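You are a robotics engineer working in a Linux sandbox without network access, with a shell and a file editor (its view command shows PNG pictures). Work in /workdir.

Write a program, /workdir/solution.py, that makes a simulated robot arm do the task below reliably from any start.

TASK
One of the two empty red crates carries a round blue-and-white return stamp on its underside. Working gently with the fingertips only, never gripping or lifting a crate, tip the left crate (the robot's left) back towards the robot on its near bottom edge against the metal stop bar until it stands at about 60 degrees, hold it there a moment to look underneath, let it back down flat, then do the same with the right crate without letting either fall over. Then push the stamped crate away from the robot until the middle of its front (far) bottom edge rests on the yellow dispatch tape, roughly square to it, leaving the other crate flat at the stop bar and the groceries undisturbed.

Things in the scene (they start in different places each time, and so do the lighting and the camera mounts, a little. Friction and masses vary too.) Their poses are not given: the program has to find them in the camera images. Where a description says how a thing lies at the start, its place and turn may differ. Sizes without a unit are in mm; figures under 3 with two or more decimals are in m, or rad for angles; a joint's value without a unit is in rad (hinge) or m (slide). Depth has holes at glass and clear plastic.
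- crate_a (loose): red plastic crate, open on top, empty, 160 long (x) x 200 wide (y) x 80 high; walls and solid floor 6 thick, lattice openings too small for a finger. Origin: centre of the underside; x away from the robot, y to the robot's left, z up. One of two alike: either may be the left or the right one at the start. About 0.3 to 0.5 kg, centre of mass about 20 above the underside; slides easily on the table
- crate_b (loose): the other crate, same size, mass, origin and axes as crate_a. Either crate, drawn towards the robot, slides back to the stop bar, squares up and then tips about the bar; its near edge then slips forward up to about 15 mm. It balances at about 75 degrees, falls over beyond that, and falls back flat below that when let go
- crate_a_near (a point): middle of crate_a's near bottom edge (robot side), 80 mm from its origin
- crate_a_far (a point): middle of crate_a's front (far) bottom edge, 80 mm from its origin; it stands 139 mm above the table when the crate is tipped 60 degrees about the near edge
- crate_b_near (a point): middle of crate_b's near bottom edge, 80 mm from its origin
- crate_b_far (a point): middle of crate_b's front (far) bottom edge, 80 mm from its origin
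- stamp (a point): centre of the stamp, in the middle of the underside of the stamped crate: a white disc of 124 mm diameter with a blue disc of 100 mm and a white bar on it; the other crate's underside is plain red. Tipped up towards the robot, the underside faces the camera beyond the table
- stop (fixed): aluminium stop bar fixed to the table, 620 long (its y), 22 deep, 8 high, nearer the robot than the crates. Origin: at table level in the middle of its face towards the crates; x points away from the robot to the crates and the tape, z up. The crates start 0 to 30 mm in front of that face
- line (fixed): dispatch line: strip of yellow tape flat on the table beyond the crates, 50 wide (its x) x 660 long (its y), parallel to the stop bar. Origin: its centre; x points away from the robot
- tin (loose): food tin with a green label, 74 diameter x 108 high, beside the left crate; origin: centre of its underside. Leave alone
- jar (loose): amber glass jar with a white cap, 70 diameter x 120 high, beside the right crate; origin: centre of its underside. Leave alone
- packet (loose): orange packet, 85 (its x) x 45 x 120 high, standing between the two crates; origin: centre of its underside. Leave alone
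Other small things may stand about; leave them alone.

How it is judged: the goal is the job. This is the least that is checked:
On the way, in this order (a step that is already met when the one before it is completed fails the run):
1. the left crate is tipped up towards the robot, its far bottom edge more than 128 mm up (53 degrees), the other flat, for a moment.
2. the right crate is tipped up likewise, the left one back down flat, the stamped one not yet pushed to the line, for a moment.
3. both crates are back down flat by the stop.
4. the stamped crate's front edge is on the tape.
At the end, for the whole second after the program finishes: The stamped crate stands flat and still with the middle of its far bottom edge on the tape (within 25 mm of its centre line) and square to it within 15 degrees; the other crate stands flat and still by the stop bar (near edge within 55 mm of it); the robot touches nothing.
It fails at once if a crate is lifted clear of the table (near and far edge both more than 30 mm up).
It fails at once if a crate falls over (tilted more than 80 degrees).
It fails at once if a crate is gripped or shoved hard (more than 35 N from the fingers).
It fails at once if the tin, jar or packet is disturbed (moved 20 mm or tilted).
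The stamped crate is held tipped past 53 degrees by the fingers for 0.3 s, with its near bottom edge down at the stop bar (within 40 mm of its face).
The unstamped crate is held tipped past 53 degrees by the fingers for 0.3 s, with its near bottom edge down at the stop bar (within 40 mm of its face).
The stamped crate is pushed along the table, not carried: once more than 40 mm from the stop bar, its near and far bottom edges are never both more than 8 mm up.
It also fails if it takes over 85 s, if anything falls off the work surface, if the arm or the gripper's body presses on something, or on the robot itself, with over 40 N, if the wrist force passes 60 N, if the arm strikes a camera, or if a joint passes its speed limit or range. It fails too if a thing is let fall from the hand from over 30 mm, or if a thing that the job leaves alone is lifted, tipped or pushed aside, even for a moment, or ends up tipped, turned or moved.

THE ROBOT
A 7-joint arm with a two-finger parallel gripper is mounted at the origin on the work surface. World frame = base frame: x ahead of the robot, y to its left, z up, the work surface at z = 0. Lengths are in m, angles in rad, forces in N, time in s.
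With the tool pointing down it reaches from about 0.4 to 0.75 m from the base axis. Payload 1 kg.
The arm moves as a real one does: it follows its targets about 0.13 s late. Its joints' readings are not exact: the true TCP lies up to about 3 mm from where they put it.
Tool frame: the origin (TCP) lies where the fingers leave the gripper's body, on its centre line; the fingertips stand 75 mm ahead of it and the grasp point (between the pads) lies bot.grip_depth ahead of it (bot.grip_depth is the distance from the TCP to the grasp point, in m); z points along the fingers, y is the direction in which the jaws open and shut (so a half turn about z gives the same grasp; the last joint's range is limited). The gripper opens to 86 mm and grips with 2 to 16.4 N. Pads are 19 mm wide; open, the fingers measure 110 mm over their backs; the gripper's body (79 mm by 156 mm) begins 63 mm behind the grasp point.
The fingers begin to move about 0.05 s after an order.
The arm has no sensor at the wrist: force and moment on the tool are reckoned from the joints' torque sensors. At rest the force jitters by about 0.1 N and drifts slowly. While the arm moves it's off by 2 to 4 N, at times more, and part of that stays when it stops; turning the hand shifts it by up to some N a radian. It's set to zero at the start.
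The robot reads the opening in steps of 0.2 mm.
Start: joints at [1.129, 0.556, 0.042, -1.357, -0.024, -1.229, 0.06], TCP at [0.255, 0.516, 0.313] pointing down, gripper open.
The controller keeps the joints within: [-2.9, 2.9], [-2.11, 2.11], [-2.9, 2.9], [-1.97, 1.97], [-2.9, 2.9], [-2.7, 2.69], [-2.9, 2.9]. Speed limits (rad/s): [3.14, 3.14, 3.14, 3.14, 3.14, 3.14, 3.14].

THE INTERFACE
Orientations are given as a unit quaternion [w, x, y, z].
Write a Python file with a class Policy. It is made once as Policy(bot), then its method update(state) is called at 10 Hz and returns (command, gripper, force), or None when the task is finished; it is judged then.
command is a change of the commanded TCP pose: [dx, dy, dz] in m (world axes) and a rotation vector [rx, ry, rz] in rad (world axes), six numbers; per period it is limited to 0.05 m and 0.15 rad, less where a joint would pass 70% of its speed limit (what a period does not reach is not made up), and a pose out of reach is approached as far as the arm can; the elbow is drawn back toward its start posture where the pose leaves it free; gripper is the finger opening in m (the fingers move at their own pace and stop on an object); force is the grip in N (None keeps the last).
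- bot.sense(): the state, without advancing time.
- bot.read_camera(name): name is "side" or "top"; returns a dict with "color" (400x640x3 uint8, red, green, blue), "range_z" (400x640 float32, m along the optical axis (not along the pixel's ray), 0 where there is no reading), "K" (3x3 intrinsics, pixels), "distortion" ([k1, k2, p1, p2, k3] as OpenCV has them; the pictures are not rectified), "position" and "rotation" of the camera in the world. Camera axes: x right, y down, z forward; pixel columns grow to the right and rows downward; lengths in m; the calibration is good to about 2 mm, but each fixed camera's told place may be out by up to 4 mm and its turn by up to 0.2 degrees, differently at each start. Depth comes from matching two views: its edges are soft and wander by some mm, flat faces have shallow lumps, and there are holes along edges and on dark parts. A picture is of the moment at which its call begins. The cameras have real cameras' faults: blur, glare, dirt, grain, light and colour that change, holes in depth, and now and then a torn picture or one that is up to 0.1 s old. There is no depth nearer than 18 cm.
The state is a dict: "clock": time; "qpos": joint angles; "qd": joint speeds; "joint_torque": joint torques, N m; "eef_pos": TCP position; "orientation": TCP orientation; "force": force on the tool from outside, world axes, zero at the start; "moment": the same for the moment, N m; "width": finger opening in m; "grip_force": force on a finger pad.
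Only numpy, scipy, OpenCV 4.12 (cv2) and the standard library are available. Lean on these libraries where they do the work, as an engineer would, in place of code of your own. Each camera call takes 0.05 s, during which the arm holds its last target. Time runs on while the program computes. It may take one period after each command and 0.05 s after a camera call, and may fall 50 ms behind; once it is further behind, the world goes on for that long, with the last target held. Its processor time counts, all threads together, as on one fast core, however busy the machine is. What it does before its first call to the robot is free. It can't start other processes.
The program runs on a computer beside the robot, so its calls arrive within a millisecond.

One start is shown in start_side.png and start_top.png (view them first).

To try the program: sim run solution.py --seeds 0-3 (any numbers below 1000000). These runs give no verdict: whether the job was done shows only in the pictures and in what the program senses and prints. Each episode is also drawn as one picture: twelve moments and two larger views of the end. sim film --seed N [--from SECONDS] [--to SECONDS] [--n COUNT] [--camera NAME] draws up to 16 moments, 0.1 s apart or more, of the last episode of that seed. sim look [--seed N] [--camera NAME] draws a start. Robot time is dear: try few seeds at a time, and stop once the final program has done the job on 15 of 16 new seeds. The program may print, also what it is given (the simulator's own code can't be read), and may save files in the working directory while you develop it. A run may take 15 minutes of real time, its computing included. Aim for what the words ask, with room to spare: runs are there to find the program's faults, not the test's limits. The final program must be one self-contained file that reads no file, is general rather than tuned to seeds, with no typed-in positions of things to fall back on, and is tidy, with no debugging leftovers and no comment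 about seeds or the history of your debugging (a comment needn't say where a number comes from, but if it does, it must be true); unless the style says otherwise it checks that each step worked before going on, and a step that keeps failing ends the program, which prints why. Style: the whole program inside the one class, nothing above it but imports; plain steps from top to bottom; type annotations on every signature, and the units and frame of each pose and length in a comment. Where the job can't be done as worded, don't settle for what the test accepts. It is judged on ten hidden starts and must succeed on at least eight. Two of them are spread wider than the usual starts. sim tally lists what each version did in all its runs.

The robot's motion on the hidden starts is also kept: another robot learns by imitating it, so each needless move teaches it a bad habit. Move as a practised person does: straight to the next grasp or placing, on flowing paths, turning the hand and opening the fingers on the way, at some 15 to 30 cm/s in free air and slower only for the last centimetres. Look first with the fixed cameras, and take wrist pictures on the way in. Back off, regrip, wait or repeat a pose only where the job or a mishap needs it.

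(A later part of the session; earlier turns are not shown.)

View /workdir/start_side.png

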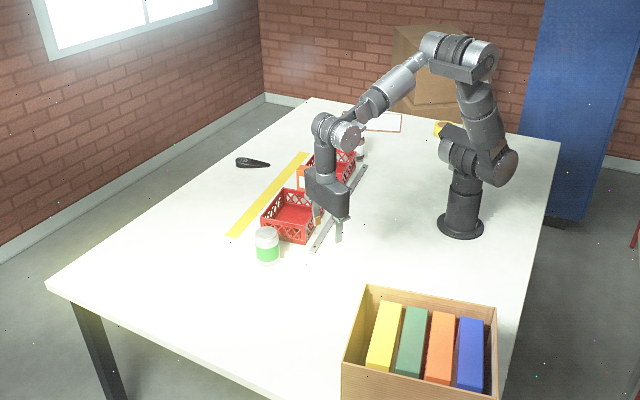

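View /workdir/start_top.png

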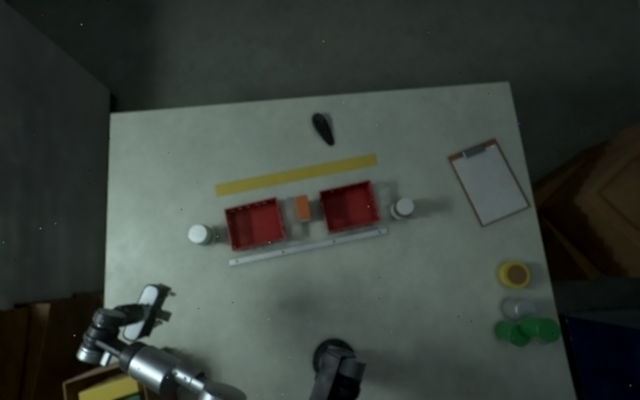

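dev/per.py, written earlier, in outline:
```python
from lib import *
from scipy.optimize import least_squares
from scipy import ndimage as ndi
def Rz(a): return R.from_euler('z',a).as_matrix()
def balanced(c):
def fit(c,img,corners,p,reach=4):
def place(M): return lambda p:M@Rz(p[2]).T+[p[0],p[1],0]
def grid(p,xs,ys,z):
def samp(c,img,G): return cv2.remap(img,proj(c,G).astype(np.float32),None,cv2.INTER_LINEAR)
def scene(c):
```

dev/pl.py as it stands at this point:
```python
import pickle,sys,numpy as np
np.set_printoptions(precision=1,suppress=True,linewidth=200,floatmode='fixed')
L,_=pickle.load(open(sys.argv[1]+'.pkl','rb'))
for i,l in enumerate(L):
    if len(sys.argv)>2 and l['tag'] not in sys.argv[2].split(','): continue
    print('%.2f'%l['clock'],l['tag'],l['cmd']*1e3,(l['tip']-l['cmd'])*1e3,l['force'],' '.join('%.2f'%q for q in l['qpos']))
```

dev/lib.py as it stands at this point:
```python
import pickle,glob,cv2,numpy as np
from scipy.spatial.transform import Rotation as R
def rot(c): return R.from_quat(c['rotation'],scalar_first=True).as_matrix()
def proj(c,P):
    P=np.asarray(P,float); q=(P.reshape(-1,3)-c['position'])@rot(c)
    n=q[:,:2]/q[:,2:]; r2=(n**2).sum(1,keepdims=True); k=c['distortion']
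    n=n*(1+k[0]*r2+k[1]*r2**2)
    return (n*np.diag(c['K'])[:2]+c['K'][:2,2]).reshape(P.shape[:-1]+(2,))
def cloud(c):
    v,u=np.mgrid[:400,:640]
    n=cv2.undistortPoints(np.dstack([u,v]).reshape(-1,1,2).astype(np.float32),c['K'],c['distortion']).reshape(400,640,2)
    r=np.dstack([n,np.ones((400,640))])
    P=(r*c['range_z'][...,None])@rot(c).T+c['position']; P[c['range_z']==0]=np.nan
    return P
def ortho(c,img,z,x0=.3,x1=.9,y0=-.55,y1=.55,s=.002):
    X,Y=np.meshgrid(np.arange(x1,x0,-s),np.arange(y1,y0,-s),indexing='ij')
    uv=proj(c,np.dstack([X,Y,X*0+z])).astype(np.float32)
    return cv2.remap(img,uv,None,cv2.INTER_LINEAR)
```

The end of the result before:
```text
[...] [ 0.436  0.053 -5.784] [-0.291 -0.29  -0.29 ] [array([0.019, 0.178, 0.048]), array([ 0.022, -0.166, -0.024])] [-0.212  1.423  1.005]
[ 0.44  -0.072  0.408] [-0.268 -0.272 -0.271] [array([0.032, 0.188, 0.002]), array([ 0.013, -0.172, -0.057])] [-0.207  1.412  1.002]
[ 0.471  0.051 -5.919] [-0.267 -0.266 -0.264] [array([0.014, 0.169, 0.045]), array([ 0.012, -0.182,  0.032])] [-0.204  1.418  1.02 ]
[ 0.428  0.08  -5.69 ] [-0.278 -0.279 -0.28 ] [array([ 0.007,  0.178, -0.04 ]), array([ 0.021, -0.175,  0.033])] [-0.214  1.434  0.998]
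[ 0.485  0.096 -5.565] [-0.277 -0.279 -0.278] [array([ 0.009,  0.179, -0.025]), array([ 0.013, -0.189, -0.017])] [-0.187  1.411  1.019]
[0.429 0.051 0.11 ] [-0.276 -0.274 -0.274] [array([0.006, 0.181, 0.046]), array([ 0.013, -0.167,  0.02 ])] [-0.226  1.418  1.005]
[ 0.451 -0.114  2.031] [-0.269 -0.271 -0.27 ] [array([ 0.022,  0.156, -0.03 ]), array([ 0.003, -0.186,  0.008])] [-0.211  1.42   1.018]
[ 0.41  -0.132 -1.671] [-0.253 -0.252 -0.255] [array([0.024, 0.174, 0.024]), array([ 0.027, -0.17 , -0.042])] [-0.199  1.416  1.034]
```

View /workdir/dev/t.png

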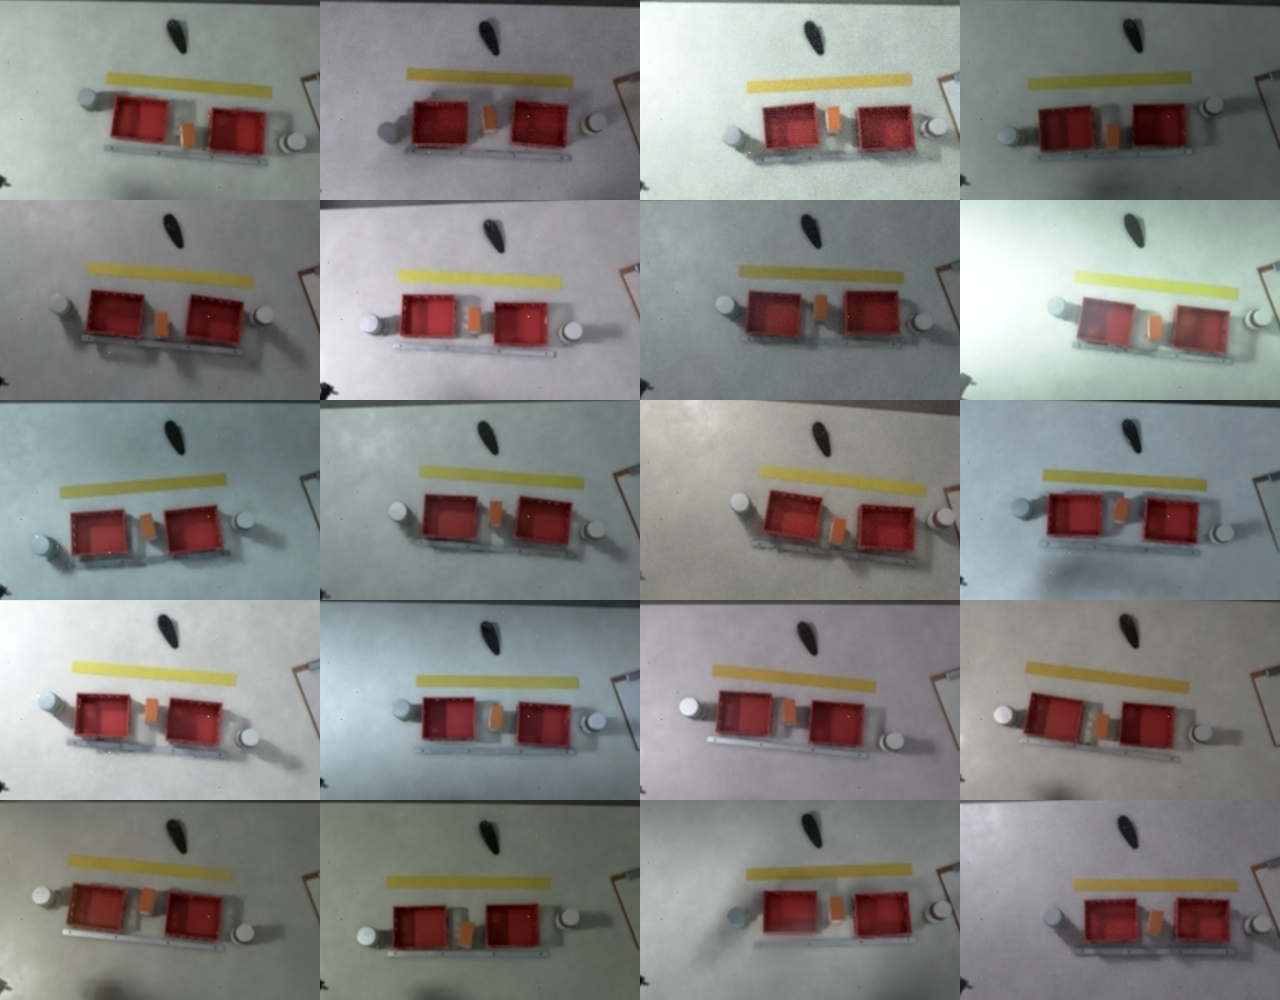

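```bash
cd /workdir/dev; cat > sf.py <<'E'
from per import *
np.set_printoptions(precision=4,suppress=True)
_,P=pickle.load(open('e2.pkl','rb'))
tape,cr=scene(P[0][2]); A=Rz(tape[2]); O=np.r_[tape[:2],0]+A[:,0]*-.266
T=[]
for tag,st,t,s in P[1:]:
    i=int(tag[-1]); y=((np.r_[cr[i][0][:2],0]-O)@A)[1]
    piv,th,x={'tip':(-.08,-62,.012),'pee':(.08,63,.16),'aft':(-.08,0,0)}[tag[:3]]
    cor=lambda p:O+(R.from_euler('y',p[2]).apply(box-[piv,0,0])+[p[0],p[1],0])@A.T
    row=[]
    for c in(t,s):
        im=balanced(c); r,g,b=im.transpose(2,0,1); red=r-g-np.clip(g-b,0,None)
        p,e=fit(c,red,cor,[x,y,np.radians(th)],5); print(tag,p[:2]-[0,y],np.degrees(p[2]).round(1),round(e,2))
        uv=proj(c,cor(p)); m=uv.mean(0).astype(int)-50; k=4
        v=cv2.resize(c['color'][m[1]:m[1]+100,m[0]:m[0]+100,::-1],None,fx=k,fy=k,interpolation=cv2.INTER_CUBIC)
        for u in uv: cv2.circle(v,tuple(int(round(x)) for x in(u-m+.5)*k-.5),2,(255,0,0),-1)
        row.append(v)
    T.append(np.hstack(row))
cv2.imwrite('t.png',np.vstack([np.hstack([T[i],T[i+3]]) for i in range(3)]))
E
python3 sf.py; python3 pl.py e2 draw,hop,press | head -60
```

View /workdir/dev/t.png

```text
tip0 [ 0.0207 -0.0027] -75.6 0.19
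tip0 [0.0155 0.0026] -66.7 0.26
peek0 [0.1565 0.0029] 65.4 0.39
peek0 [0.1756 0.0004] 57.7 0.95
after0 [ 0.0006 -0.0032] 0.2 0.27
after0 [-0.0039 -0.0073] 4.6 0.13
tip1 [0.0166 0.0034] -66.0 0.23
tip1 [0.0175 0.0125] -67.8 0.3
peek1 [ 0.1552 -0.0024] 65.5 0.28
peek1 [0.1405 0.0104] 67.5 0.26
after1 [-0.0054 -0.0119] 9.3 0.26
after1 [-0.0031 -0.0131] 5.9 0.23
3.75 draw [618.1  38.9  50.0] [ 2.5 -0.5 -0.3] [ 4.3 -3.6 -1.2] 0.12 0.91 -0.05 -1.29 0.05 -1.00 0.06
3.85 draw [615.1  38.9  50.0] [ 5.1 -0.6 -1.2] [ 4.6 -4.7  0.7] 0.12 0.91 -0.05 -1.29 0.05 -0.99 0.06
3.95 draw [612.1  38.9  50.0] [ 4.3 -0.7 -3.7] [ 4.3 -4.1 -0.3] 0.12 0.90 -0.04 -1.31 0.05 -0.99 0.06
4.05 draw [609.1  38.9  50.0] [ 4.9 -0.5 -2.7] [ 4.9 -3.1 -0.6] 0.12 0.90 -0.04 -1.32 0.04 -0.98 0.07
4.15 draw [606.1  38.9  50.0] [ 5.8 -0.5 -0.9] [ 5.5 -3.2 -0.1] 0.12 0.89 -0.04 -1.33 0.04 -0.98 0.07
4.25 draw [603.1  38.9  50.0] [ 5.9 -0.5 -0.2] [ 6.9 -4.4  0.0] 0.12 0.88 -0.04 -1.34 0.04 -0.97 0.07
4.35 draw [600.1  38.9  50.0] [ 6.1 -0.4  0.2] [ 5.0 -5.0 -2.1] 0.12 0.87 -0.04 -1.36 0.04 -0.96 0.07
4.45 draw [597.1  38.9  50.0] [ 6.2 -0.4  0.4] [ 5.7 -4.6 -1.2] 0.12 0.87 -0.03 -1.37 0.04 -0.96 0.07
4.55 draw [594.1  38.8  50.0] [ 6.6 -0.4  0.5] [ 6.3 -4.4  0.0] 0.12 0.86 -0.03 -1.38 0.04 -0.95 0.07
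4.65 draw [591.1  38.8  50.0] [ 6.6 -0.2  0.5] [ 5.4 -4.6 -0.8] 0.12 0.86 -0.03 -1.39 0.04 -0.94 0.07
4.75 draw [588.1  38.8  50.0] [ 6.6 -0.4  0.6] [ 6.2 -4.8 -0.9] 0.12 0.85 -0.03 -1.40 0.03 -0.93 0.07
4.85 draw [585.1  38.8  50.0] [ 6.4 -0.6  0.5] [ 6.1 -5.0 -1.0] 0.12 0.85 -0.03 -1.42 0.03 -0.93 0.07
4.95 draw [582.1  38.8  50.0] [ 6.4 -0.6  0.5] [ 6.1 -3.8 -1.8] 0.12 0.84 -0.03 -1.43 0.03 -0.92 0.08
5.05 draw [581.1  38.8  50.0] [ 4.3 -0.8  0.5] [ 6.2 -4.4 -0.6] 0.12 0.84 -0.03 -1.44 0.03 -0.92 0.08
5.15 draw [580.1  38.8  50.0] [ 2.3 -1.0  0.5] [ 4.9 -5.0 -0.6] 0.12 0.83 -0.03 -1.45 0.03 -0.91 0.08
5.25 draw [579.1  38.8  50.0] [ 2.1 -0.8  0.6] [ 5.2 -5.8 -0.2] 0.12 0.83 -0.03 -1.46 0.03 -0.91 0.08
5.35 draw [578.1  38.8  50.0] [ 2.0 -0.4  0.5] [ 5.8 -4.4 -0.2] 0.12 0.83 -0.03 -1.46 0.03 -0.90 0.08
5.45 draw [577.1  38.8  50.0] [ 2.0 -0.1  0.5] [ 5.9 -5.2  0.0] 0.12 0.82 -0.02 -1.46 0.03 -0.90 0.08
5.55 draw [576.1  38.8  50.0] [ 2.0 -0.0  0.5] [ 6.4 -4.8 -0.1] 0.12 0.82 -0.02 -1.47 0.03 -0.90 0.08
5.65 draw [575.1  38.8  50.0] [ 2.0 -0.2  0.5] [ 5.6 -4.5 -0.4] 0.12 0.82 -0.02 -1.47 0.03 -0.90 0.08
5.75 draw [574.1  38.8  50.0] [ 2.0 -0.2  0.5] [ 6.7 -4.8 -0.2] 0.12 0.82 -0.02 -1.48 0.02 -0.90 0.08
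5.85 draw [573.1  38.7  50.0] [ 1.9 -0.4  0.5] [ 6.5 -3.8 -0.7] 0.12 0.82 -0.02 -1.48 0.02 -0.89 0.08
5.95 draw [572.1  38.7  50.0] [ 2.5 -0.3  0.5] [ 7.7 -4.3 -1.0] 0.12 0.81 -0.02 -1.49 0.02 -0.89 0.08
6.05 draw [571.1  38.7  50.0] [3.3 0.1 0.6] [ 8.0 -3.7 -1.3] 0.12 0.81 -0.02 -1.49 0.02 -0.89 0.08
6.15 draw [570.1  38.7  50.0] [4.0 0.4 0.9] [ 9.6 -3.1 -1.7] 0.12 0.81 -0.01 -1.49 0.02 -0.88 0.08
6.25 draw [569.1  38.7  50.0] [4.8 0.5 1.3] [10.6 -3.2 -1.4] 0.12 0.81 -0.01 -1.49 0.02 -0.88 0.08
13.35 hop [571.1  38.7  48.5] [ 2.3 -0.3  4.1] [10.3 -6.0  1.2] 0.09 0.79 0.02 -1.51 -0.01 -0.87 0.11
13.45 hop [576.4  38.8  49.1] [-3.0 -0.3  3.5] [ 9.9 -5.7  1.2] 0.09 0.79 0.02 -1.51 -0.01 -0.87 0.11
13.55 hop [581.7  38.8  49.7] [-8.1 -0.4  2.0] [10.3 -4.7  0.5] 0.09 0.80 0.02 -1.51 -0.01 -0.87 0.11
13.65 hop [583.9  38.8  50.0] [-9.8 -0.5  1.2] [ 7.4 -5.6 -1.0] 0.09 0.80 0.02 -1.50 -0.01 -0.89 0.11
13.75 hop [583.6  38.8  53.0] [-8.5 -0.7 -3.0] [ 5.4 -4.5 -0.2] 0.09 0.81 0.03 -1.49 -0.02 -0.90 0.12
13.85 hop [582.7  38.8  61.2] [ -3.5  -0.9 -11.3] [ 4.3 -3.9  0.7] 0.09 0.82 0.03 -1.47 -0.02 -0.91 0.12
13.95 hop [581.4  38.8  72.5] [ -1.0  -0.8 -20.7] [ 2.6 -3.8  0.2] 0.09 0.82 0.03 -1.47 -0.02 -0.91 0.12
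14.05 hop [580.2  38.8  83.8] [ -2.6  -0.7 -28.9] [ 4.1 -3.4 -2.0] 0.09 0.81 0.03 -1.47 -0.02 -0.93 0.12
14.15 hop [579.2  38.8  92.0] [ -0.0  -0.8 -24.4] [ 4.9 -3.8 -1.2] 0.09 0.79 0.03 -1.46 -0.02 -0.94 0.12
14.25 hop [578.9  38.8  95.0] [  0.8  -0.9 -14.2] [ 5.3 -3.7 -0.4] 0.09 0.77 0.03 -1.46 -0.02 -0.96 0.12
14.35 hop [577.1  38.8  94.3] [ 2.2 -1.2 -4.0] [ 5.4 -4.1 -0.8] 0.09 0.76 0.03 -1.46 -0.02 -0.98 0.12
14.45 hop [572.3  38.7  92.6] [ 6.7 -1.2  2.0] [ 4.8 -5.2 -0.6] 0.09 0.75 0.03 -1.46 -0.02 -0.98 0.12
14.55 hop [566.5  38.7  90.4] [12.8 -1.1  5.4] [ 4.7 -5.0 -0.6] 0.09 0.75 0.03 -1.46 -0.02 -0.98 0.12
14.65 hop [561.7  38.7  88.7] [13.2 -0.8  5.5] [ 6.0 -4.2 -1.3] 0.09 0.74 0.03 -1.47 -0.02 -0.97 0.12
14.75 hop [559.9  38.7  88.0] [8.2 0.4 3.2] [ 5.2 -4.8 -0.7] 0.09 0.74 0.03 -1.50 -0.01 -0.96 0.11
14.85 hop [559.9  38.7  88.0] [3.1 0.6 1.6] [ 5.3 -4.7 -0.2] 0.09 0.73 0.02 -1.51 -0.01 -0.95 0.11
14.95 hop [559.9  38.7  88.0] [ 0.6 -0.4  0.9] [ 5.5 -4.2 -0.4] 0.10 0.73 0.02 -1.52 -0.01 -0.94 0.11
15.05 hop [559.9  38.7  88.0] [ 0.1 -0.2  0.6] [ 5.4 -4.4  0.3] 0.10 0.73 0.02 -1.53 -0.01 -0.94 0.11
15.15 press [559.9  38.7  87.2] [-0.0 -0.2  1.3] [ 4.5 -4.5  0.2] 0.10 0.73 0.02 -1.53 -0.01 -0.94 0.11
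15.25 press [559.9  38.7  86.4] [-0.1 -0.3  2.1] [ 5.0 -4.5  0.7] 0.10 0.73 0.02 -1.53 -0.01 -0.94 0.11
15.35 press [559.9  38.7  85.6] [-0.0 -0.3  2.7] [ 5.0 -4.9  0.4] 0.10 0.73 0.02 -1.53 -0.01 -0.94 0.11
15.45 press [559.9  38.7  84.8] [ 0.1 -0.3  3.3] [ 4.9 -4.6  0.2] 0.10 0.73 0.02 -1.53 -0.01 -0.93 0.11
15.55 press [559.9  38.7  84.0] [ 0.3 -0.3  3.9] [ 4.4 -5.4 -0.2] 0.10 0.73 0.02 -1.53 -0.01 -0.93 0.11
15.65 press [559.9  38.7  83.2] [ 0.5 -0.4  4.6] [ 5.6 -5.1 -0.2] 0.10 0.73 0.02 -1.53 -0.01 -0.93 0.11
15.75 press [559.9  38.7  82.4] [ 0.7 -0.3  5.1] [ 5.7 -4.7  0.1] 0.10 0.73 0.02 -1.53 -0.01 -0.93 0.11
15.85 press [559.9  38.7  81.6] [ 0.3 -0.4  4.0] [ 3.7 -4.4  0.5] 0.10 0.73 0.02 -1.53 -0.01 -0.93 0.11
15.95 press [559.9  38.7  80.8] [-0.1 -0.4  3.1] [ 4.5 -3.0  0.3] 0.10 0.73 0.02 -1.53 -0.01 -0.93 0.11
16.05 press [559.9  38.7  80.0] [-0.2 -0.4  2.6] [ 4.4 -3.7  0.5] 0.10 0.74 0.02 -1.53 -0.01 -0.92 0.11
16.15 press [559.9  38.7  79.2] [-0.2 -0.4  2.7] [ 3.9 -3.5  2.3] 0.10 0.74 0.02 -1.53 -0.01 -0.92 0.11
16.25 press [559.9  38.7  78.4] [-0.1 -0.4  3.4] [ 3.1 -3.0  6.1] 0.10 0.74 0.02 -1.53 -0.01 -0.92 0.11
16.35 press [559.9  38.7  77.6] [-0.1 -0.5  4.1] [ 1.7 -2.7  9.2] 0.10 0.74 0.02 -1.53 -0.01 -0.92 0.11
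29.05 draw [ 609.9 -313.1   50.0] [ 2.7 -1.2  0.8] [ 4.1 -4.3  0.0] -0.48 1.00 0.11 -1.05 -0.13 -1.14 -0.36
29.15 draw [ 606.9 -313.2   50.0] [ 5.6 -0.6  0.4] [ 4.7 -5.6  0.5] -0.48 1.00 0.11 -1.06 -0.13 -1.14 -0.36
29.25 draw [ 603.9 -313.2   50.0] [ 5.5 -0.0 -2.5] [ 5.4 -5.1 -0.2] -0.48 1.00 0.11 -1.06 -0.13 -1.13 -0.36
Exception ignored on flushing sys.stdout:
BrokenPipeError: [Errno 32] Broken pipe
```

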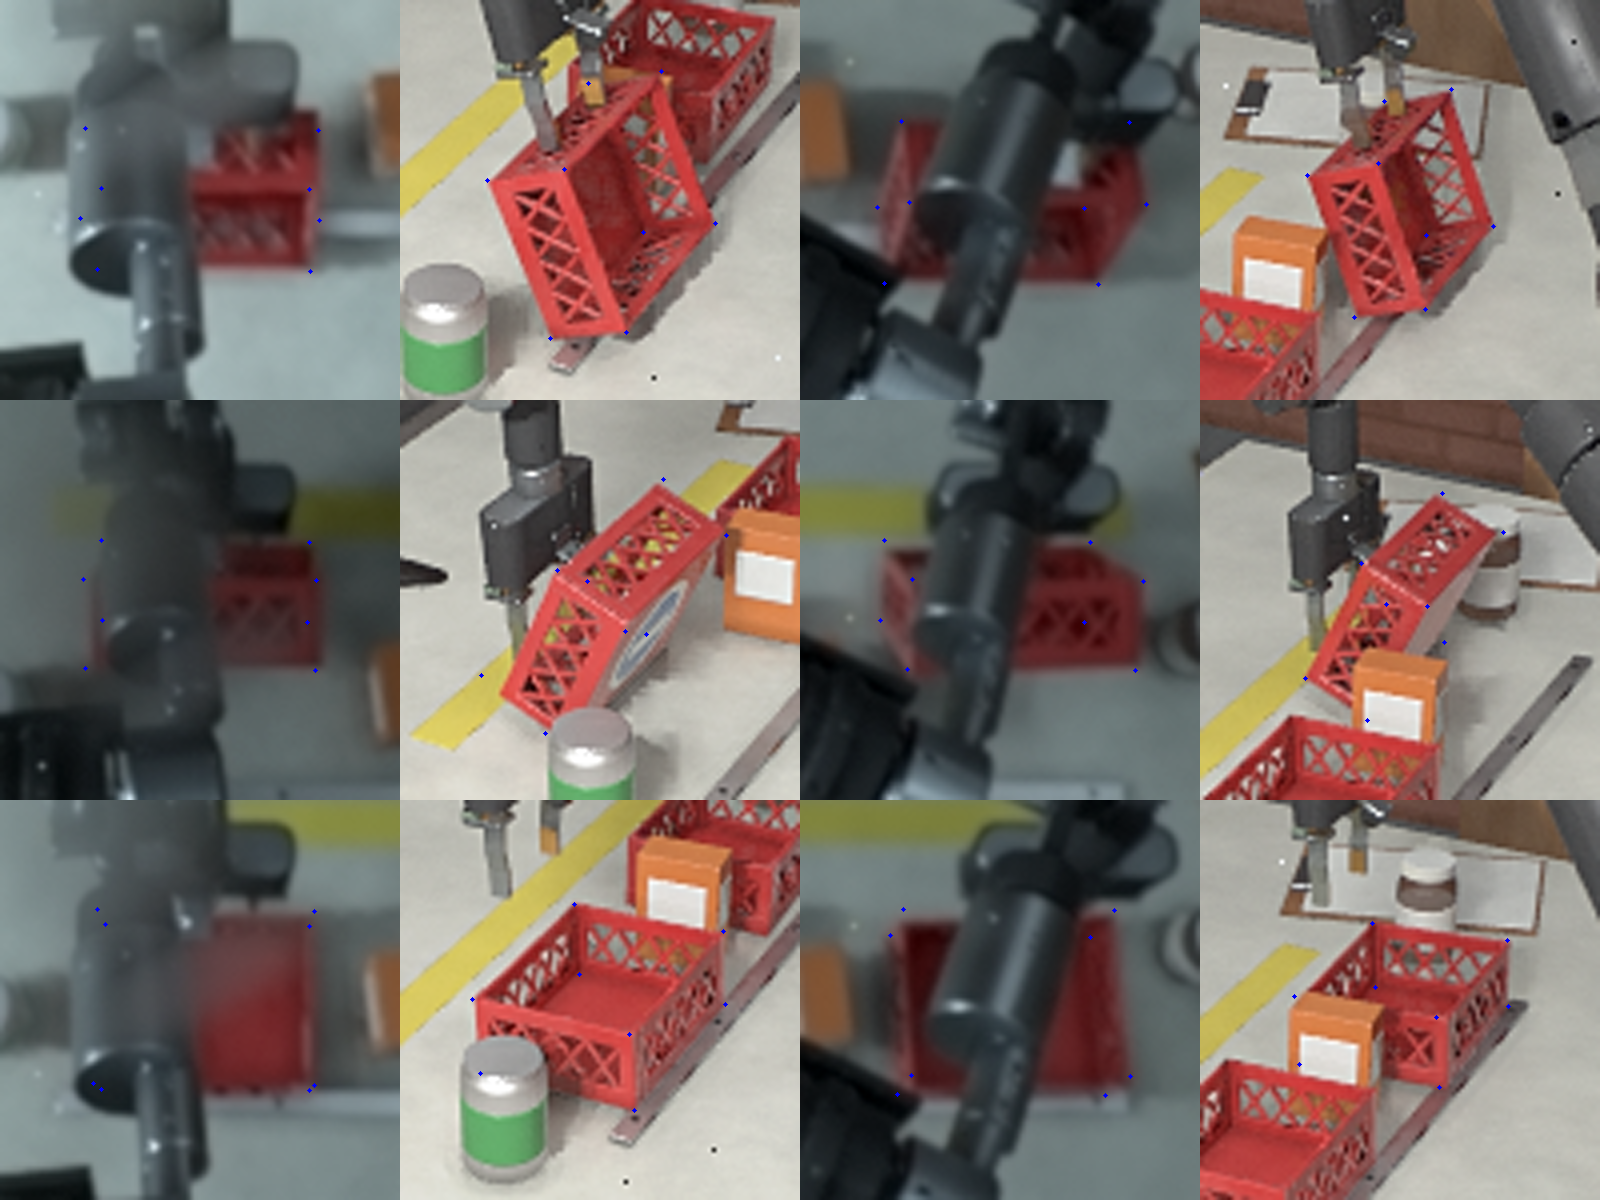

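```bash
cd /workdir; cat > solution.py <<'E'
from collections import deque
from itertools import product
from typing import Any, Callable, Generator, Iterator, Optional, Sequence

import cv2
import numpy as np
from scipy import ndimage
from scipy.optimize import least_squares
from scipy.spatial.transform import Rotation


class Policy:
    """Tip both crates against the stop bar, find the stamp, push that crate to the tape.

    A crate tipped towards the robot turns its underside away from the robot. If no camera
    stands on that side, one crate is also tilted the other way, on its far bottom edge,
    which shows its underside to the side camera.

    Units are m, rad, N and s. Frames:
      world: the robot's base.
      lane:  origin on the table in the middle of the stop bar's face; x towards the tape,
             y to the robot's left, z up.
    A hand pose is [x, y, z, lean, yaw] in the lane frame: the point midway between the
    fingertips, the lean about y (positive: wrist away from the robot) and the turn about z.
    A crate pose is [x, y, yaw, tilt] in the lane frame: the middle of the bottom edge it
    stands on, which is the near edge if tilt <= 0 (towards the robot), else the far edge.
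    """

    PERIOD = 0.1  # s between commands

    # The things, m.
    LENGTH, WIDTH, HEIGHT, WALL = 0.160, 0.200, 0.080, 0.006
    BAR_DEPTH, BAR_HEIGHT = 0.022, 0.008
    TAPE_WIDTH, TAPE_LENGTH = 0.050, 0.660

    # The robot, m.
    START_TCP = (0.255, 0.516, 0.313)  # commanded TCP at the start, world frame
    SHOULDER = (0.0, 0.0, 0.282)  # world frame
    FINGER = 0.075  # TCP to fingertips
    HAND = 0.309  # wrist to fingertips
    HALF_PAD = 0.0095  # fingertip's centre to its edge
    OPENING = 0.085  # the fingers stay apart, so that two spaced tips keep a crate square
    REACH = (0.480, 0.775)  # shoulder to wrist; outside this range the elbow swings out

    # The motion.
    TRAVEL_Z = 0.150  # m, fingertip height that clears the groceries
    PUSH_Z = 0.050  # m, fingertip height on a crate's wall
    FAST, SLOW, CREEP = 0.25, 0.08, 0.015  # m/s
    TIP_ANGLE = np.radians(61)
    SHOW_ANGLES = np.radians(np.arange(58, 69))  # forward tilts, all short of the balance
    SHOW_GAP = 0.015  # m, lane x, room left between bar and crate for the forward tilt
    TRIES = 2

    def __init__(self, bot: Any) -> None:
        self.bot = bot
        self.state: dict = {}
        self.origin = np.zeros(3)  # lane origin, m, world frame
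        self.lane = Rotation.identity()  # lane axes in the world frame
        self.tape_x = 0.0  # tape's centre line, m, lane frame
        self.crates: list[np.ndarray] = []  # crate poses, left then right
        self.cameras: dict[str, np.ndarray] = {}  # camera positions, m, world frame
        self.touch_x = 0.0  # where the fingers find the bar's face, m, lane frame
        self.hand = np.zeros(5)  # commanded hand pose
        self.forces: deque = deque(maxlen=5)  # latest force readings, N, world axes
        self.no_load = np.zeros(3)  # force reading without contact, N, world axes
        self.steps = self.job()

    def update(self, state: dict) -> Optional[tuple[np.ndarray, float, None]]:
        """Advance the job by one period and command the change to its next hand pose."""
        self.state = state
        self.forces.append(state["force"])
        try:
            hand = next(self.steps)
        except StopIteration:
            return None
        except RuntimeError as why:
            print(f"Stopped: {why}.")
            return None
        (old_tcp, old_turn), (new_tcp, new_turn) = self.tcp(self.hand), self.tcp(hand)
        self.hand = hand
        return np.r_[new_tcp - old_tcp, (new_turn * old_turn.inv()).as_rotvec()], self.OPENING, None

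    # ---------------------------------------------------------------- the job

    def job(self) -> Iterator[np.ndarray]:
        """The whole task, as one hand pose per period."""
        self.survey()
        stamped = None
        for index in (0, 1):
            has_stamp = yield from self.tip_and_look(index)
            if has_stamp is None and stamped is None and (index == 1 or self.can_show_left()):
                has_stamp = yield from self.show_and_look(index)
            if has_stamp is not None:
                stamped = index if has_stamp else 1 - index
        if stamped is None:
            yield from self.withdraw()
            raise RuntimeError("no camera got a clear view of a crate's underside")
        yield from self.dispatch(stamped)
        print(f"Done: the {('left', 'right')[stamped]} crate has the stamp and is on the tape.")

    def survey(self) -> None:
        """Find the tape, the stop bar and the crates, and set up the lane frame."""
        for _ in range(4):
            top = self.picture("top")
            if self.find_tape(top) and self.find_crates(top) and self.find_bar(top):
                break
        else:
            raise RuntimeError("the top camera does not show the tape, the bar and both crates")
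        self.cameras = {"top": top["position"], "side": self.bot.read_camera("side")["position"]}
        turn = self.lane.inv() * Rotation.from_quat(self.state["orientation"], scalar_first=True)
        tips = self.to_lane(np.subtract(self.START_TCP, [0, 0, self.FINGER]))
        self.hand = np.r_[tips, 0, turn.as_euler("ZYX")[0]]

    def tip_and_look(self, index: int) -> Generator[np.ndarray, None, Optional[bool]]:
        """Tip a crate against the bar, hold it, lower it. Returns whether it has the stamp, if seen."""
        for _ in range(self.TRIES):
            if (yield from self.draw_to_bar(index)):
                height = self.fingertips()[2]  # of the contact, up the far wall
                squeeze = yield from self.swing_back(height, 0, self.TIP_ANGLE, 2.4, 0.003)
                squeeze = yield from self.swing_back(height, self.TIP_ANGLE, self.TIP_ANGLE, 0.8, squeeze)
                held = np.linalg.norm(self.fingertips()[::2] - self.hand[:3:2]) < 0.015 and squeeze < 0.010
                slip = self.BAR_HEIGHT * np.tan(self.TIP_ANGLE)
                has_stamp = self.look_underneath(np.array([slip, self.hand[1], 0, -self.TIP_ANGLE]))
                yield from self.swing_back(height, self.TIP_ANGLE, np.radians(-1.5), 2.4, squeeze)
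                if held:
                    return has_stamp
            yield from self.withdraw()
            self.relocate(index)
        raise RuntimeError(f"the {('left', 'right')[index]} crate would not tip against the bar")

    def draw_to_bar(self, index: int) -> Generator[np.ndarray, None, bool]:
        """Reach behind a crate's far wall and draw it back. Returns whether it met the bar."""
        x, y = self.crates[index][:2]
        contact = self.LENGTH + self.HALF_PAD  # fingertip x with the crate at the bar
        behind = contact + max(x, 0) + 0.020
        legs = self.way_out() + [
            (self.pose(behind, y, self.TRAVEL_Z, 0.05), self.FAST),
            (self.pose(behind, y, self.PUSH_Z + 0.03, 0.05), 0.18),
            (self.pose(behind, y, self.PUSH_Z, 0.05), self.SLOW),
            (self.pose(contact + 0.010, y, self.PUSH_Z, 0.05), 0.05),
        ]
        if not (yield from self.glide(legs, feel_to=self.pose(contact - 0.020, y, self.PUSH_Z, 0.05))):
            return False
        self.touch_x = self.fingertips()[0] - contact
        self.crates[index] = np.array([0, y, 0, 0])
        return True

    def swing_back(
        self, height: float, start: float, end: float, duration: float, squeeze: float
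    ) -> Generator[np.ndarray, None, float]:
        """Roll the crate at the bar between two tilts, the fingertips' edges on its far wall.

        The fingers aim `squeeze` (m) inside their arc, trimmed to keep a light load towards
        the bar so that they neither slip nor jam. Returns the trimmed squeeze.
        """
        y = self.hand[1]
        for tilt in self.ease(start, end, duration):
            # Near bottom edge to contact, lane x and z. That edge slides forward as the wall leans on the bar.
            arm = np.array([self.LENGTH * np.cos(tilt) - height * np.sin(tilt),
                            self.LENGTH * np.sin(tilt) + height * np.cos(tilt)])
            outward = arm / np.linalg.norm(arm)
            load = self.force()[::2] @ outward
            squeeze = min(squeeze + np.clip(5e-5 * (7 - load), -0.001, 0.0005), 0.012)
            x, z = arm - squeeze * outward + [self.touch_x + self.BAR_HEIGHT * np.tan(tilt), 0]
            hand = self.pose(x, y, z, 0.05 + 0.2 * tilt)
            yield hand + self.HALF_PAD * np.array([np.cos(hand[3]), 0, -np.sin(hand[3]), 0, 0])
        return squeeze

    def can_show_left(self) -> bool:
        """Whether the left crate's forward tilt is within reach, or at least the nearer of the two."""
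        x = self.SHOW_GAP + self.LENGTH + self.HEIGHT * np.sin(self.SHOW_ANGLES[-1])
        left, right = (self.stretch(np.array([x, crate[1], self.HEIGHT / 2]), 0.0) for crate in self.crates)
        return left <= max(right, self.REACH[1])

    def show_and_look(self, index: int) -> Generator[np.ndarray, None, Optional[bool]]:
        """Tilt the crate at the bar forward by its far rim. Returns whether it has the stamp, if seen."""
        y = self.crates[index][1]
        shown = [np.array([self.SHOW_GAP + self.LENGTH, y, 0, tilt]) for tilt in self.SHOW_ANGLES]
        crate = next((c for c in shown if self.view_angle(c, "side") > np.radians(11)), shown[-1])
        for attempt in range(self.TRIES):
            if attempt:
                yield from self.withdraw()
                self.relocate(index)
                if not (yield from self.draw_to_bar(index)):
                    break
            # Step from behind the far wall onto its rim.
            wall = self.touch_x + self.LENGTH
            rim = wall - self.WALL + 0.002  # fingertip x
            legs = [
                (self.pose(wall + 0.022, y, self.PUSH_Z + 0.005, 0.05), self.SLOW),
                (self.pose(wall + 0.020, y, self.HEIGHT + 0.018, 0.1), 0.12),
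                (self.pose(rim, y, self.HEIGHT + 0.016, 0.1), self.SLOW),
                (self.pose(rim, y, self.HEIGHT + 0.007, 0.1), 0.03),
            ]
            if not (yield from self.glide(legs, feel_to=self.pose(rim, y, self.HEIGHT - 0.012, 0.1))):
                continue
            has_stamp = yield from self.swing_forward(crate, rim)
            if has_stamp is not None:
                return has_stamp
        return None

    def swing_forward(self, crate: np.ndarray, rim: float) -> Generator[np.ndarray, None, Optional[bool]]:
        """With the fingertips on the far rim at lane x `rim`, go to the crate pose, look, and come back.

        A light press slides the crate clear of the bar. A firm one makes its far bottom edge
        stick, so that it rolls up; the higher it stands, the less press it needs.
        """
        light, firm, limit = 9.0, 20.0, 28.0  # N
        rim_z = self.fingertips()[2]
        give = 0.00028  # m/N, how far the arm yields; trimmed while the crate is near flat
        # The way up, as rows of slide (m), tilt (rad) and press (N).
        way = [(slide, 0.0, light) for slide in self.ease(0, self.SHOW_GAP, 0.6)]
        way += [(self.SHOW_GAP, 0.0, press) for press in self.ease(light, firm, 0.3)]
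        way += [(self.SHOW_GAP, tilt, np.interp(np.degrees(tilt), [12, 20, 30, 45, 60], [firm, 14, 8, 3, 1]))
                for tilt in self.ease(0, crate[3], 2.6)]

        def hand_at(slide: float, tilt: float, press: float) -> np.ndarray:
            """The hand pose that follows the rim's inner edge."""
            x = rim + slide + self.HEIGHT * np.sin(tilt) + self.WALL * (1 - np.cos(tilt))
            z = rim_z - self.HEIGHT * (1 - np.cos(tilt)) + self.WALL * np.sin(tilt)
            return self.pose(x, crate[1], z - give * press, 0.1)

        has_stamp = None
        for done, (slide, tilt, press) in enumerate(way):
            if self.force()[2] > limit:  # the crate slides instead of rolling up
                way = way[:done]
                break
            if 0 < tilt < np.radians(12):
                give = np.clip(give + 2e-6 * (press - self.force()[2]), 0.00015, 0.00045)
            yield hand_at(slide, tilt, press)
        else:
            yield from [self.hand] * 3
            has_stamp = self.look_underneath(crate)
        for row in way[::-1]:
            yield hand_at(*row)
        yield from [self.hand] * 2
        return has_stamp

    def dispatch(self, index: int) -> Iterator[np.ndarray]:
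        """Push a crate by the inside of its far wall until its far edge is on the tape."""
        inset = self.touch_x - self.WALL - self.HALF_PAD  # far edge's x to fingertip x
        for _ in range(self.TRIES):
            x, y = self.crates[index][:2]
            inside, end = x + self.LENGTH + inset - 0.025, self.tape_x + inset
            yield from self.glide(self.way_out(abs(y - self.hand[1]) < self.WIDTH / 2) + [
                (self.pose(inside, y, self.TRAVEL_Z if abs(y - self.hand[1]) > self.WIDTH / 2 else 0.115, -0.05), self.FAST),
                (self.pose(inside, y, self.PUSH_Z, -0.05), 0.15),
                (self.pose(end - 0.020, y, self.PUSH_Z, -0.05), self.SLOW),
                (self.pose(end, y, self.PUSH_Z, -0.05), 0.04),
            ])
            yield from self.glide([
                (self.pose(end - 0.020, y, self.PUSH_Z + 0.015, -0.05), self.SLOW),
                (self.pose(end - 0.030, y, self.TRAVEL_Z, -0.05), 0.2),
            ])
            self.crates[index] = np.array([self.tape_x - self.LENGTH, y, 0, 0])
            self.relocate(index)
            x, _, yaw, _ = self.crates[index]
            if abs(x + self.LENGTH - self.tape_x) < 0.015 and abs(yaw) < np.radians(10):
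                return
        raise RuntimeError("the stamped crate did not come to rest square on the tape")

    # ---------------------------------------------------------------- moving the hand

    def way_out(self, low: bool = False) -> list[tuple[np.ndarray, float]]:
        """The legs that lift the fingers off a crate's far wall, if they are down at one."""
        x, y, z, lean, _ = self.hand
        if z > self.TRAVEL_Z - 0.01:
            return []
        return [(self.pose(x + 0.014, y, z + 0.010, lean), self.SLOW),
                (self.pose(x + 0.014, y, 0.115 if low else self.TRAVEL_Z, lean), 0.2)]

    def withdraw(self) -> Iterator[np.ndarray]:
        """Lift the fingers clear of the crates."""
        yield from self.glide(self.way_out())

    def glide(
        self, legs: Sequence[tuple[np.ndarray, float]], feel_to: Optional[np.ndarray] = None
    ) -> Generator[np.ndarray, None, bool]:
        """Follow legs of (hand pose, speed in m/s) in one motion, with rounded corners.

        With `feel_to`, creep on towards that hand pose; returns whether the fingers met something.
        """
        legs = [*legs, (feel_to, self.CREEP)] if feel_to is not None else legs
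        poses = np.array([self.hand] + [pose for pose, _ in legs])
        moves = np.diff(poses, axis=0)
        durations = np.maximum(np.linalg.norm(moves[:, :3], axis=1) / [speed for _, speed in legs],
                               np.linalg.norm(moves[:, 3:], axis=1) / 0.8)  # at most 0.8 rad/s
        arrivals = np.r_[0, np.cumsum(durations)]
        times = np.arange(-2 * self.PERIOD, arrivals[-1] + 3 * self.PERIOD, self.PERIOD)
        path = np.column_stack([np.interp(times, arrivals, column) for column in poses.T])
        path = ndimage.gaussian_filter1d(path, 1.2, axis=0, mode="nearest", radius=2)
        for time, hand in zip(times[1:], path[1:]):
            if feel_to is not None:
                ahead = moves[-1, :3] / np.linalg.norm(moves[-1, :3])
                if time < arrivals[-2] + 2 * self.PERIOD:
                    self.no_load = np.median(self.forces, axis=0)
                elif self.force() @ ahead < -4.5:
                    return True
            yield hand
        return False

    def ease(self, start: float, end: float, duration: float) -> np.ndarray:
        """One value per period from start to end, beginning and ending at rest."""
        phase = np.linspace(0, np.pi, round(duration / self.PERIOD) + 1)[1:]
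        return start + (end - start) * (1 - np.cos(phase)) / 2

    def pose(self, x: float, y: float, z: float, lean: float) -> np.ndarray:
        """The hand pose at a lane position, leaning as near to `lean` as the arm's reach allows."""
        leans = lean + np.linspace(-0.6, 0.6, 601)
        stretch = self.stretch(np.array([x, y, z]), leans)
        cost = 100 * abs(stretch - np.clip(stretch, *self.REACH)) + abs(leans - lean)
        return np.array([x, y, z, leans[cost.argmin()], 0])

    def stretch(self, tips: np.ndarray, lean: float | np.ndarray) -> np.ndarray:
        """Shoulder-to-wrist distance (m) for a fingertip position in the lane frame, per lean."""
        wrist = tips + self.HAND * np.stack([np.sin(lean), 0 * lean, np.cos(lean)], axis=-1)
        return np.linalg.norm(self.to_world(wrist) - self.SHOULDER, axis=-1)

    def tcp(self, hand: np.ndarray) -> tuple[np.ndarray, Rotation]:
        """TCP position (m) and orientation in the world frame for a hand pose."""
        turn = self.lane * Rotation.from_euler("ZYX", [hand[4], hand[3], np.pi])
        return self.to_world(hand[:3]) - turn.apply([0, 0, self.FINGER]), turn

    def fingertips(self) -> np.ndarray:
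        """Measured point midway between the fingertips, m, lane frame."""
        turn = Rotation.from_quat(self.state["orientation"], scalar_first=True)
        return self.to_lane(self.state["eef_pos"] + turn.apply([0, 0, self.FINGER]))

    def force(self) -> np.ndarray:
        """Contact force on the fingers, N, lane axes."""
        return self.lane.inv().apply(self.state["force"] - self.no_load)

    def to_world(self, points: np.ndarray) -> np.ndarray:
        """Lane frame to world frame, m."""
        return points @ self.lane.as_matrix().T + self.origin

    def to_lane(self, points: np.ndarray) -> np.ndarray:
        """World frame to lane frame, m."""
        return (points - self.origin) @ self.lane.as_matrix()

    # ---------------------------------------------------------------- seeing

    def find_tape(self, top: dict) -> bool:
        """Put the lane frame on the middle of the tape; find_bar then moves it to the bar."""
        self.origin, self.lane = np.zeros(3), Rotation.identity()
        cell = 0.005  # m
        ground = self.grid(np.arange(0.35, 1.0, cell), np.arange(-0.7, 0.7, cell), 0)
        window = round(self.TAPE_LENGTH / cell), round(self.TAPE_WIDTH / cell)
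        best, guess = -1.0, np.zeros(3)
        for yaw in np.radians(np.arange(-24, 25, 2)):
            turned = ground @ Rotation.from_euler("z", yaw).as_matrix().T
            cover = cv2.blur(self.sample(top, self.saturated(top, "yellow"), turned), window)
            if cover.max() > best:
                best, guess = cover.max(), np.r_[turned.reshape(-1, 3)[cover.argmax(), :2], yaw]
        strip = np.array(list(product((-0.5, 0.5), (-0.5, 0.5), (0,)))) * [self.TAPE_WIDTH, self.TAPE_LENGTH, 0]
        (x, y, yaw), support = self.fit_outline(
            top, "yellow", lambda p: Rotation.from_euler("z", p[2]).apply(strip) + [p[0], p[1], 0], guess)
        self.origin, self.lane = np.array([x, y, 0]), Rotation.from_euler("z", yaw)
        return best > 0.3 and support > 0.4

    def find_crates(self, top: dict) -> bool:
        """Find the two flat crates on the robot's side of the tape."""
        cell = 0.004  # m
        plane = self.grid(np.arange(-0.36, 0, cell), np.arange(-0.45, 0.45, cell), 0.75 * self.HEIGHT)
        window = round(self.WIDTH / cell), round(self.LENGTH / cell)
        cover = cv2.blur(self.sample(top, self.saturated(top, "red"), plane), window)
        self.crates = []
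        for _ in range(2):
            x, y, _ = plane.reshape(-1, 3)[cover.argmax()]
            crate = self.fit_flat_crate(top, np.array([x - self.LENGTH / 2, y, 0, 0]))
            if crate is None or cover.max() < 0.25:
                return False
            self.crates.append(crate)
            cover[abs(plane[..., 1] - y) < self.WIDTH] = 0
        self.crates.sort(key=lambda crate: -crate[1])
        return True

    def find_bar(self, top: dict) -> bool:
        """Find the step at the bar's back in the depth, and move the lane frame to the bar's face."""
        xs = min(crate[0] for crate in self.crates) + np.arange(-0.095, -0.005, 0.001)
        plane = self.grid(xs, np.arange(-0.29, 0.29, 0.003), self.BAR_HEIGHT)
        depth = self.sample(top, np.where(top["range_z"] > 0, top["range_z"], np.nan), plane)
        rise = np.ma.median(np.ma.masked_invalid(self.in_camera(top, plane)[..., 2] - depth), axis=1).filled(np.nan)
        on_bar = rise - np.median(rise[:25]) > self.BAR_HEIGHT / 2
        on_bar = ndimage.binary_opening(on_bar, np.ones(7))
        face = xs[on_bar.argmax()] + self.BAR_DEPTH
        self.origin, self.tape_x = self.to_world(np.array([face, 0, 0])), -face
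        self.crates = [crate - [face, 0, 0, 0] for crate in self.crates]
        return on_bar.any() and all(-0.010 < crate[0] < 0.060 for crate in self.crates)

    def relocate(self, index: int) -> None:
        """Measure again where a flat crate stands, searching along the lane."""
        for name in ("top", "side", "top"):
            picture = self.picture(name)
            for shift in (0, -0.025, 0.025, -0.05, 0.05):
                crate = self.fit_flat_crate(picture, self.crates[index] + [shift, 0, 0, 0])
                if crate is not None:
                    self.crates[index] = crate
                    return
        raise RuntimeError(f"the {('left', 'right')[index]} crate is not standing where it should")

    def fit_flat_crate(self, picture: dict, guess: np.ndarray) -> Optional[np.ndarray]:
        """The pose of the flat crate near a guessed crate pose, or None if the picture has none there."""
        found, support = self.fit_outline(picture, "red", lambda p: self.crate_corners(np.r_[p, 0]), guess[:3])
        return np.r_[found, 0] if support > 0.35 else None

    def look_underneath(self, crate: np.ndarray) -> Optional[bool]:
        """Whether the crate held near this pose has the stamp; None if no camera can tell."""
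        name = max(self.cameras, key=lambda name: self.view_angle(crate, name))
        if self.view_angle(crate, name) < np.radians(2):
            return None
        picture = self.picture(name)
        pixels = self.project(picture, self.on_crate(crate, self.grid(np.linspace(-.08, .08, 30), np.linspace(-.1, .1, 30), 0)))
        mask = np.zeros((400, 640), np.uint8)
        cv2.fillConvexPoly(mask, cv2.convexHull(pixels.reshape(-1, 2).astype(np.int32)), 1)
        mask = cv2.dilate(mask, np.ones((7, 7))) > 0
        blue = np.sort(picture["blue"][mask])[-20]
        return bool(blue > 0.07)

    def view_angle(self, crate: np.ndarray, camera: str) -> float:
        """How far (rad) a camera stands out of the plane of a crate's underside; negative: behind it."""
        centre, below = self.on_crate(crate, np.array([[0, 0, 0], [0, 0, -1]]))
        sight = self.to_lane(self.cameras[camera]) - centre
        return np.arcsin((below - centre) @ sight / np.linalg.norm(sight))

    def on_crate(self, crate: np.ndarray, points: np.ndarray) -> np.ndarray:
        """Points of a crate (m, from the centre of its underside) in the lane frame."""
        x, y, yaw, tilt = crate
        edge = [self.LENGTH / 2 if tilt > 0 else -self.LENGTH / 2, 0, 0]
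        return (points - edge) @ Rotation.from_euler("ZY", [yaw, tilt]).as_matrix().T + [x, y, 0]

    def crate_corners(self, crate: np.ndarray) -> np.ndarray:
        """The eight corners of a crate, m, lane frame."""
        box = np.array(list(product((-0.5, 0.5), (-0.5, 0.5), (0, 1)))) * [self.LENGTH, self.WIDTH, self.HEIGHT]
        return self.on_crate(crate, box)

    def fit_outline(
        self, picture: dict, colour: str, corners: Callable[[np.ndarray], np.ndarray], guess: np.ndarray
    ) -> tuple[np.ndarray, float]:
        """Fit the outline of a convex shape to the edges of a colour.

        `corners` maps the parameters to the shape's corners (m, lane frame). Returns the
        parameters and the share of the outline that lies on a clear edge.
        """
        image = cv2.morphologyEx(picture[colour], cv2.MORPH_CLOSE, np.ones((5, 5)))  # fills the lattice
        fitted = np.r_[guess, 0]  # the last is how far the colour bleeds past the outline, pixels
        for search in (6, 4, 3):  # pixels
            pixels = self.project(picture, corners(fitted[:-1]))
            hull = cv2.convexHull(pixels.astype(np.float32), returnPoints=False)[:, 0]
            marks = [(a, b, along / length) for a, b in zip(hull, np.roll(hull, -1))
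                     for length in [np.linalg.norm(pixels[b] - pixels[a])] for along in np.arange(3, length - 3, 1.5)]
            first, second, share = map(np.array, zip(*marks))

            def outline(parameters: np.ndarray) -> np.ndarray:
                """The marks along the outline, pixels."""
                points = corners(parameters[:-1])
                return self.project(picture, points[first] + share[:, None] * (points[second] - points[first]))

            start = outline(fitted)
            normal = (pixels[second] - pixels[first]) @ [[0, -1], [1, 0]]
            normal /= np.linalg.norm(normal, axis=1, keepdims=True)
            normal *= np.sign(np.sum((start - pixels.mean(axis=0)) * normal, axis=1, keepdims=True))
            offsets = np.arange(-search, search + 0.1, 0.25)
            probes = (start[:, None] + normal[:, None] * offsets[:, None]).astype(np.float32)
            drop = -ndimage.gaussian_filter1d(cv2.remap(image, probes, None, cv2.INTER_LINEAR), 3, axis=1, order=1, mode="nearest")
            edge = start + normal * offsets[drop.argmax(axis=1), None]
            weight = np.clip(drop.max(axis=1) / max(0.6 * np.percentile(drop.max(axis=1), 80), 0.005), 0, 1)

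            def misses(parameters: np.ndarray) -> np.ndarray:
                """How far each mark lies outside its edge, pixels."""
                return np.sum((outline(parameters) - edge) * normal, axis=1) + parameters[-1]

            fitted = least_squares(lambda p: np.r_[weight * misses(p), p[-1]], fitted, loss="cauchy", f_scale=0.7,
                                   x_scale="jac", max_nfev=10).x
        return fitted[:-1], np.mean((weight > 0.5) & (abs(misses(fitted)) < 1))

    def picture(self, name: str) -> dict:
        """A camera's reading, with maps of red, yellow and blue measured against the table's white."""
        picture = dict(self.bot.read_camera(name))
        picture["axes"] = Rotation.from_quat(picture["rotation"], scalar_first=True).as_matrix()
        rgb = picture["color"].astype(np.float32)
        table = self.to_lane(self.grid(np.linspace(0.3, 0.9, 30), np.linspace(-0.5, 0.5, 40), 0))
        red, green, blue = cv2.split(rgb / np.median(self.sample(picture, rgb, table), axis=(0, 1)))
        picture["light"] = red + green + 0.1
        picture["red"] = red - green - np.maximum(green - blue, 0)
        picture["yellow"] = np.minimum(red, green) - blue - np.maximum(red - green, 0) / 2
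        picture["blue"] = blue - red
        return picture

    def saturated(self, picture: dict, colour: str) -> np.ndarray:
        """A soft mask, 0 to 1, of where the picture has this colour, in light or in shade."""
        return np.clip(8 * picture[colour] / picture["light"], 0, 1)

    def grid(self, xs: np.ndarray, ys: np.ndarray, z: float) -> np.ndarray:
        """A level grid of points, m, rows along x and columns along y."""
        return np.stack(np.broadcast_arrays(xs[:, None], ys, z), axis=-1)

    def sample(self, picture: dict, image: np.ndarray, points: np.ndarray) -> np.ndarray:
        """An image's values at a grid of points (m, lane frame)."""
        return cv2.remap(image, self.project(picture, points).astype(np.float32), None, cv2.INTER_LINEAR)

    def in_camera(self, picture: dict, points: np.ndarray) -> np.ndarray:
        """Lane frame to camera frame, m."""
        return (self.to_world(points) - picture["position"]) @ picture["axes"]

    def project(self, picture: dict, points: np.ndarray) -> np.ndarray:
        """Pixels of points (m, lane frame)."""
        seen = self.in_camera(picture, points).reshape(-1, 3)
        pixels, _ = cv2.projectPoints(seen, np.zeros(3), np.zeros(3), picture["K"], picture["distortion"])
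        return pixels.reshape(*points.shape[:-1], 2)
E
cat > dev/off.py <<'E'
import sys,time; sys.path.insert(0,'/workdir')
from lib import *
from solution import Policy
np.set_printoptions(precision=3,suppress=True)
class Bot:
    def __init__(s,d,k): s.d=d; s.k=k; s.n=0
    def read_camera(s,n): s.n+=1; return s.d[n][s.k]
class P(Policy):
    def fit_outline(s,*a):
        r=super().fit_outline(*a); s.sup.append(round(float(r[1]),2)); return r
for f in sorted(glob.glob('cap_*.pkl')):
    d=pickle.load(open(f,'rb')); X=[]
    for k in range(3):
        p=P(Bot(d,k)); p.sup=[]; p.state=d['st']; t=time.process_time()
        try: p.survey()
        except RuntimeError as e: print(e)
        X.append(p.tape_x); t=time.process_time()-t
    print(p.origin[:2],np.array(X),[c[:3] for c in p.crates],p.sup,p.can_show_left(),'%.2f'%t)
E
cd dev; OMP_NUM_THREADS=1 python3 off.py
```

```text
[ 0.436 -0.035] [0.258 0.257 0.256] [array([0.006, 0.184, 0.029]), array([ 0.014, -0.175, -0.007])] [1.0, 0.99, 0.98] True 0.31
[ 0.402 -0.135] [0.266 0.264 0.267] [array([ 0.029,  0.176, -0.03 ]), array([ 0.02 , -0.184,  0.039])] [0.93, 0.93, 0.75] True 0.30
[0.473 0.032] [0.276 0.274 0.274] [array([0.005, 0.169, 0.007]), array([ 0.007, -0.181, -0.011])] [1.0, 0.99, 1.0] True 0.29
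[0.426 0.132] [0.263 0.268 0.263] [array([ 0.015,  0.183, -0.022]), array([ 0.018, -0.179,  0.027])] [1.0, 0.99, 0.9] True 0.30
[ 0.428 -0.013] [0.257 0.257 0.256] [array([0.007, 0.17 , 0.019]), array([ 0.01 , -0.177,  0.05 ])] [1.0, 1.0, 1.0] True 0.32
[0.449 0.104] [0.275 0.275 0.273] [array([0.008, 0.184, 0.054]), array([ 0.014, -0.178,  0.056])] [1.0, 0.85, 0.92] True 0.22
[ 0.431 -0.071] [0.265 0.266 0.265] [array([ 0.025,  0.177, -0.026]), array([ 0.01 , -0.189,  0.006])] [1.0, 1.0, 1.0] True 0.21
[ 0.439 -0.033] [0.288 0.29  0.291] [array([0.012, 0.173, 0.046]), array([ 0.026, -0.184, -0.057])] [0.98, 1.0, 0.97] True 0.22
[ 0.436 -0.115] [0.277 0.276 0.276] [array([0.024, 0.154, 0.06 ]), array([ 0.001, -0.195,  0.003])] [0.99, 1.0, 0.94] True 0.25
[0.421 0.034] [0.283 0.287 0.284] [array([0.013, 0.169, 0.042]), array([ 0.009, -0.178, -0.033])] [1.0, 1.0, 1.0] True 0.31
[0.451 0.003] [0.265 0.265 0.265] [array([ 0.005,  0.189, -0.006]), array([ 0.016, -0.175, -0.057])] [1.0, 0.99, 0.98] True 0.31
[0.447 0.055] [0.27  0.27  0.268] [array([0.021, 0.179, 0.045]), array([ 0.007, -0.169,  0.039])] [1.0, 1.0, 0.99] True 0.30
[ 0.464 -0.053] [0.258 0.258 0.258] [array([ 0.005,  0.178, -0.022]), array([ 0.026, -0.199,  0.048])] [0.99, 0.98, 0.97] True 0.31
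[ 0.405 -0.095] [0.258 0.259 0.261] [array([ 0.009,  0.181, -0.042]), array([ 0.019, -0.18 , -0.013])] [1.0, 0.89, 0.99] True 0.29
[0.424 0.068] [0.276 0.276 0.274] [array([ 0.02 ,  0.178, -0.009]), array([ 0.002, -0.174,  0.034])] [0.99, 1.0, 1.0] True 0.29
[ 0.454 -0.053] [0.276 0.273 0.279] [array([0.017, 0.181, 0.027]), array([ 0.031, -0.164, -0.056])] [1.0, 1.0, 1.0] True 0.30
[ 0.451 -0.129] [0.278 0.277 0.28 ] [array([ 0.03 ,  0.18 , -0.034]), array([ 0.025, -0.177,  0.053])] [1.0, 0.96, 0.99] True 0.30
[ 0.442 -0.002] [0.26  0.258 0.263] [array([0.02 , 0.18 , 0.045]), array([ 0.02 , -0.178, -0.045])] [1.0, 1.0, 1.0] True 0.30
[0.436 0.055] [0.29  0.289 0.289] [array([0.019, 0.172, 0.05 ]), array([ 0.023, -0.166, -0.023])] [1.0, 1.0, 1.0] True 0.30
[ 0.441 -0.072] [0.268 0.272 0.271] [array([0.033, 0.188, 0.015]), array([ 0.013, -0.168, -0.055])] [1.0, 0.94, 1.0] True 0.31
[0.47  0.052] [0.267 0.265 0.264] [array([0.015, 0.164, 0.053]), array([ 0.013, -0.185,  0.029])] [0.98, 0.98, 1.0] True 0.29
[0.427 0.08 ] [0.28  0.278 0.281] [array([ 0.008,  0.181, -0.043]), array([ 0.023, -0.178,  0.039])] [1.0, 0.99, 0.95] True 0.29
the top camera does not show the tape, the bar and both crates
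[0.486 0.095] [0.277 0.    0.277] [array([ 0.009,  0.182, -0.036]), array([ 0.012, -0.187, -0.016])] [0.95, 0.99, 0.86] False 0.20
[0.429 0.052] [0.277 0.274 0.273] [array([0.005, 0.178, 0.038]), array([ 0.014, -0.169,  0.026])] [1.0, 1.0, 1.0] True 0.19
[ 0.452 -0.114] [0.27 0.27 0.27] [array([ 0.022,  0.158, -0.034]), array([ 0.003, -0.187,  0.005])] [1.0, 0.99, 1.0] True 0.20
[ 0.412 -0.128] [0.253 0.252 0.254] [array([0.023, 0.169, 0.029]), array([ 0.026, -0.171, -0.042])] [0.99, 1.0, 0.99] True 0.19
```

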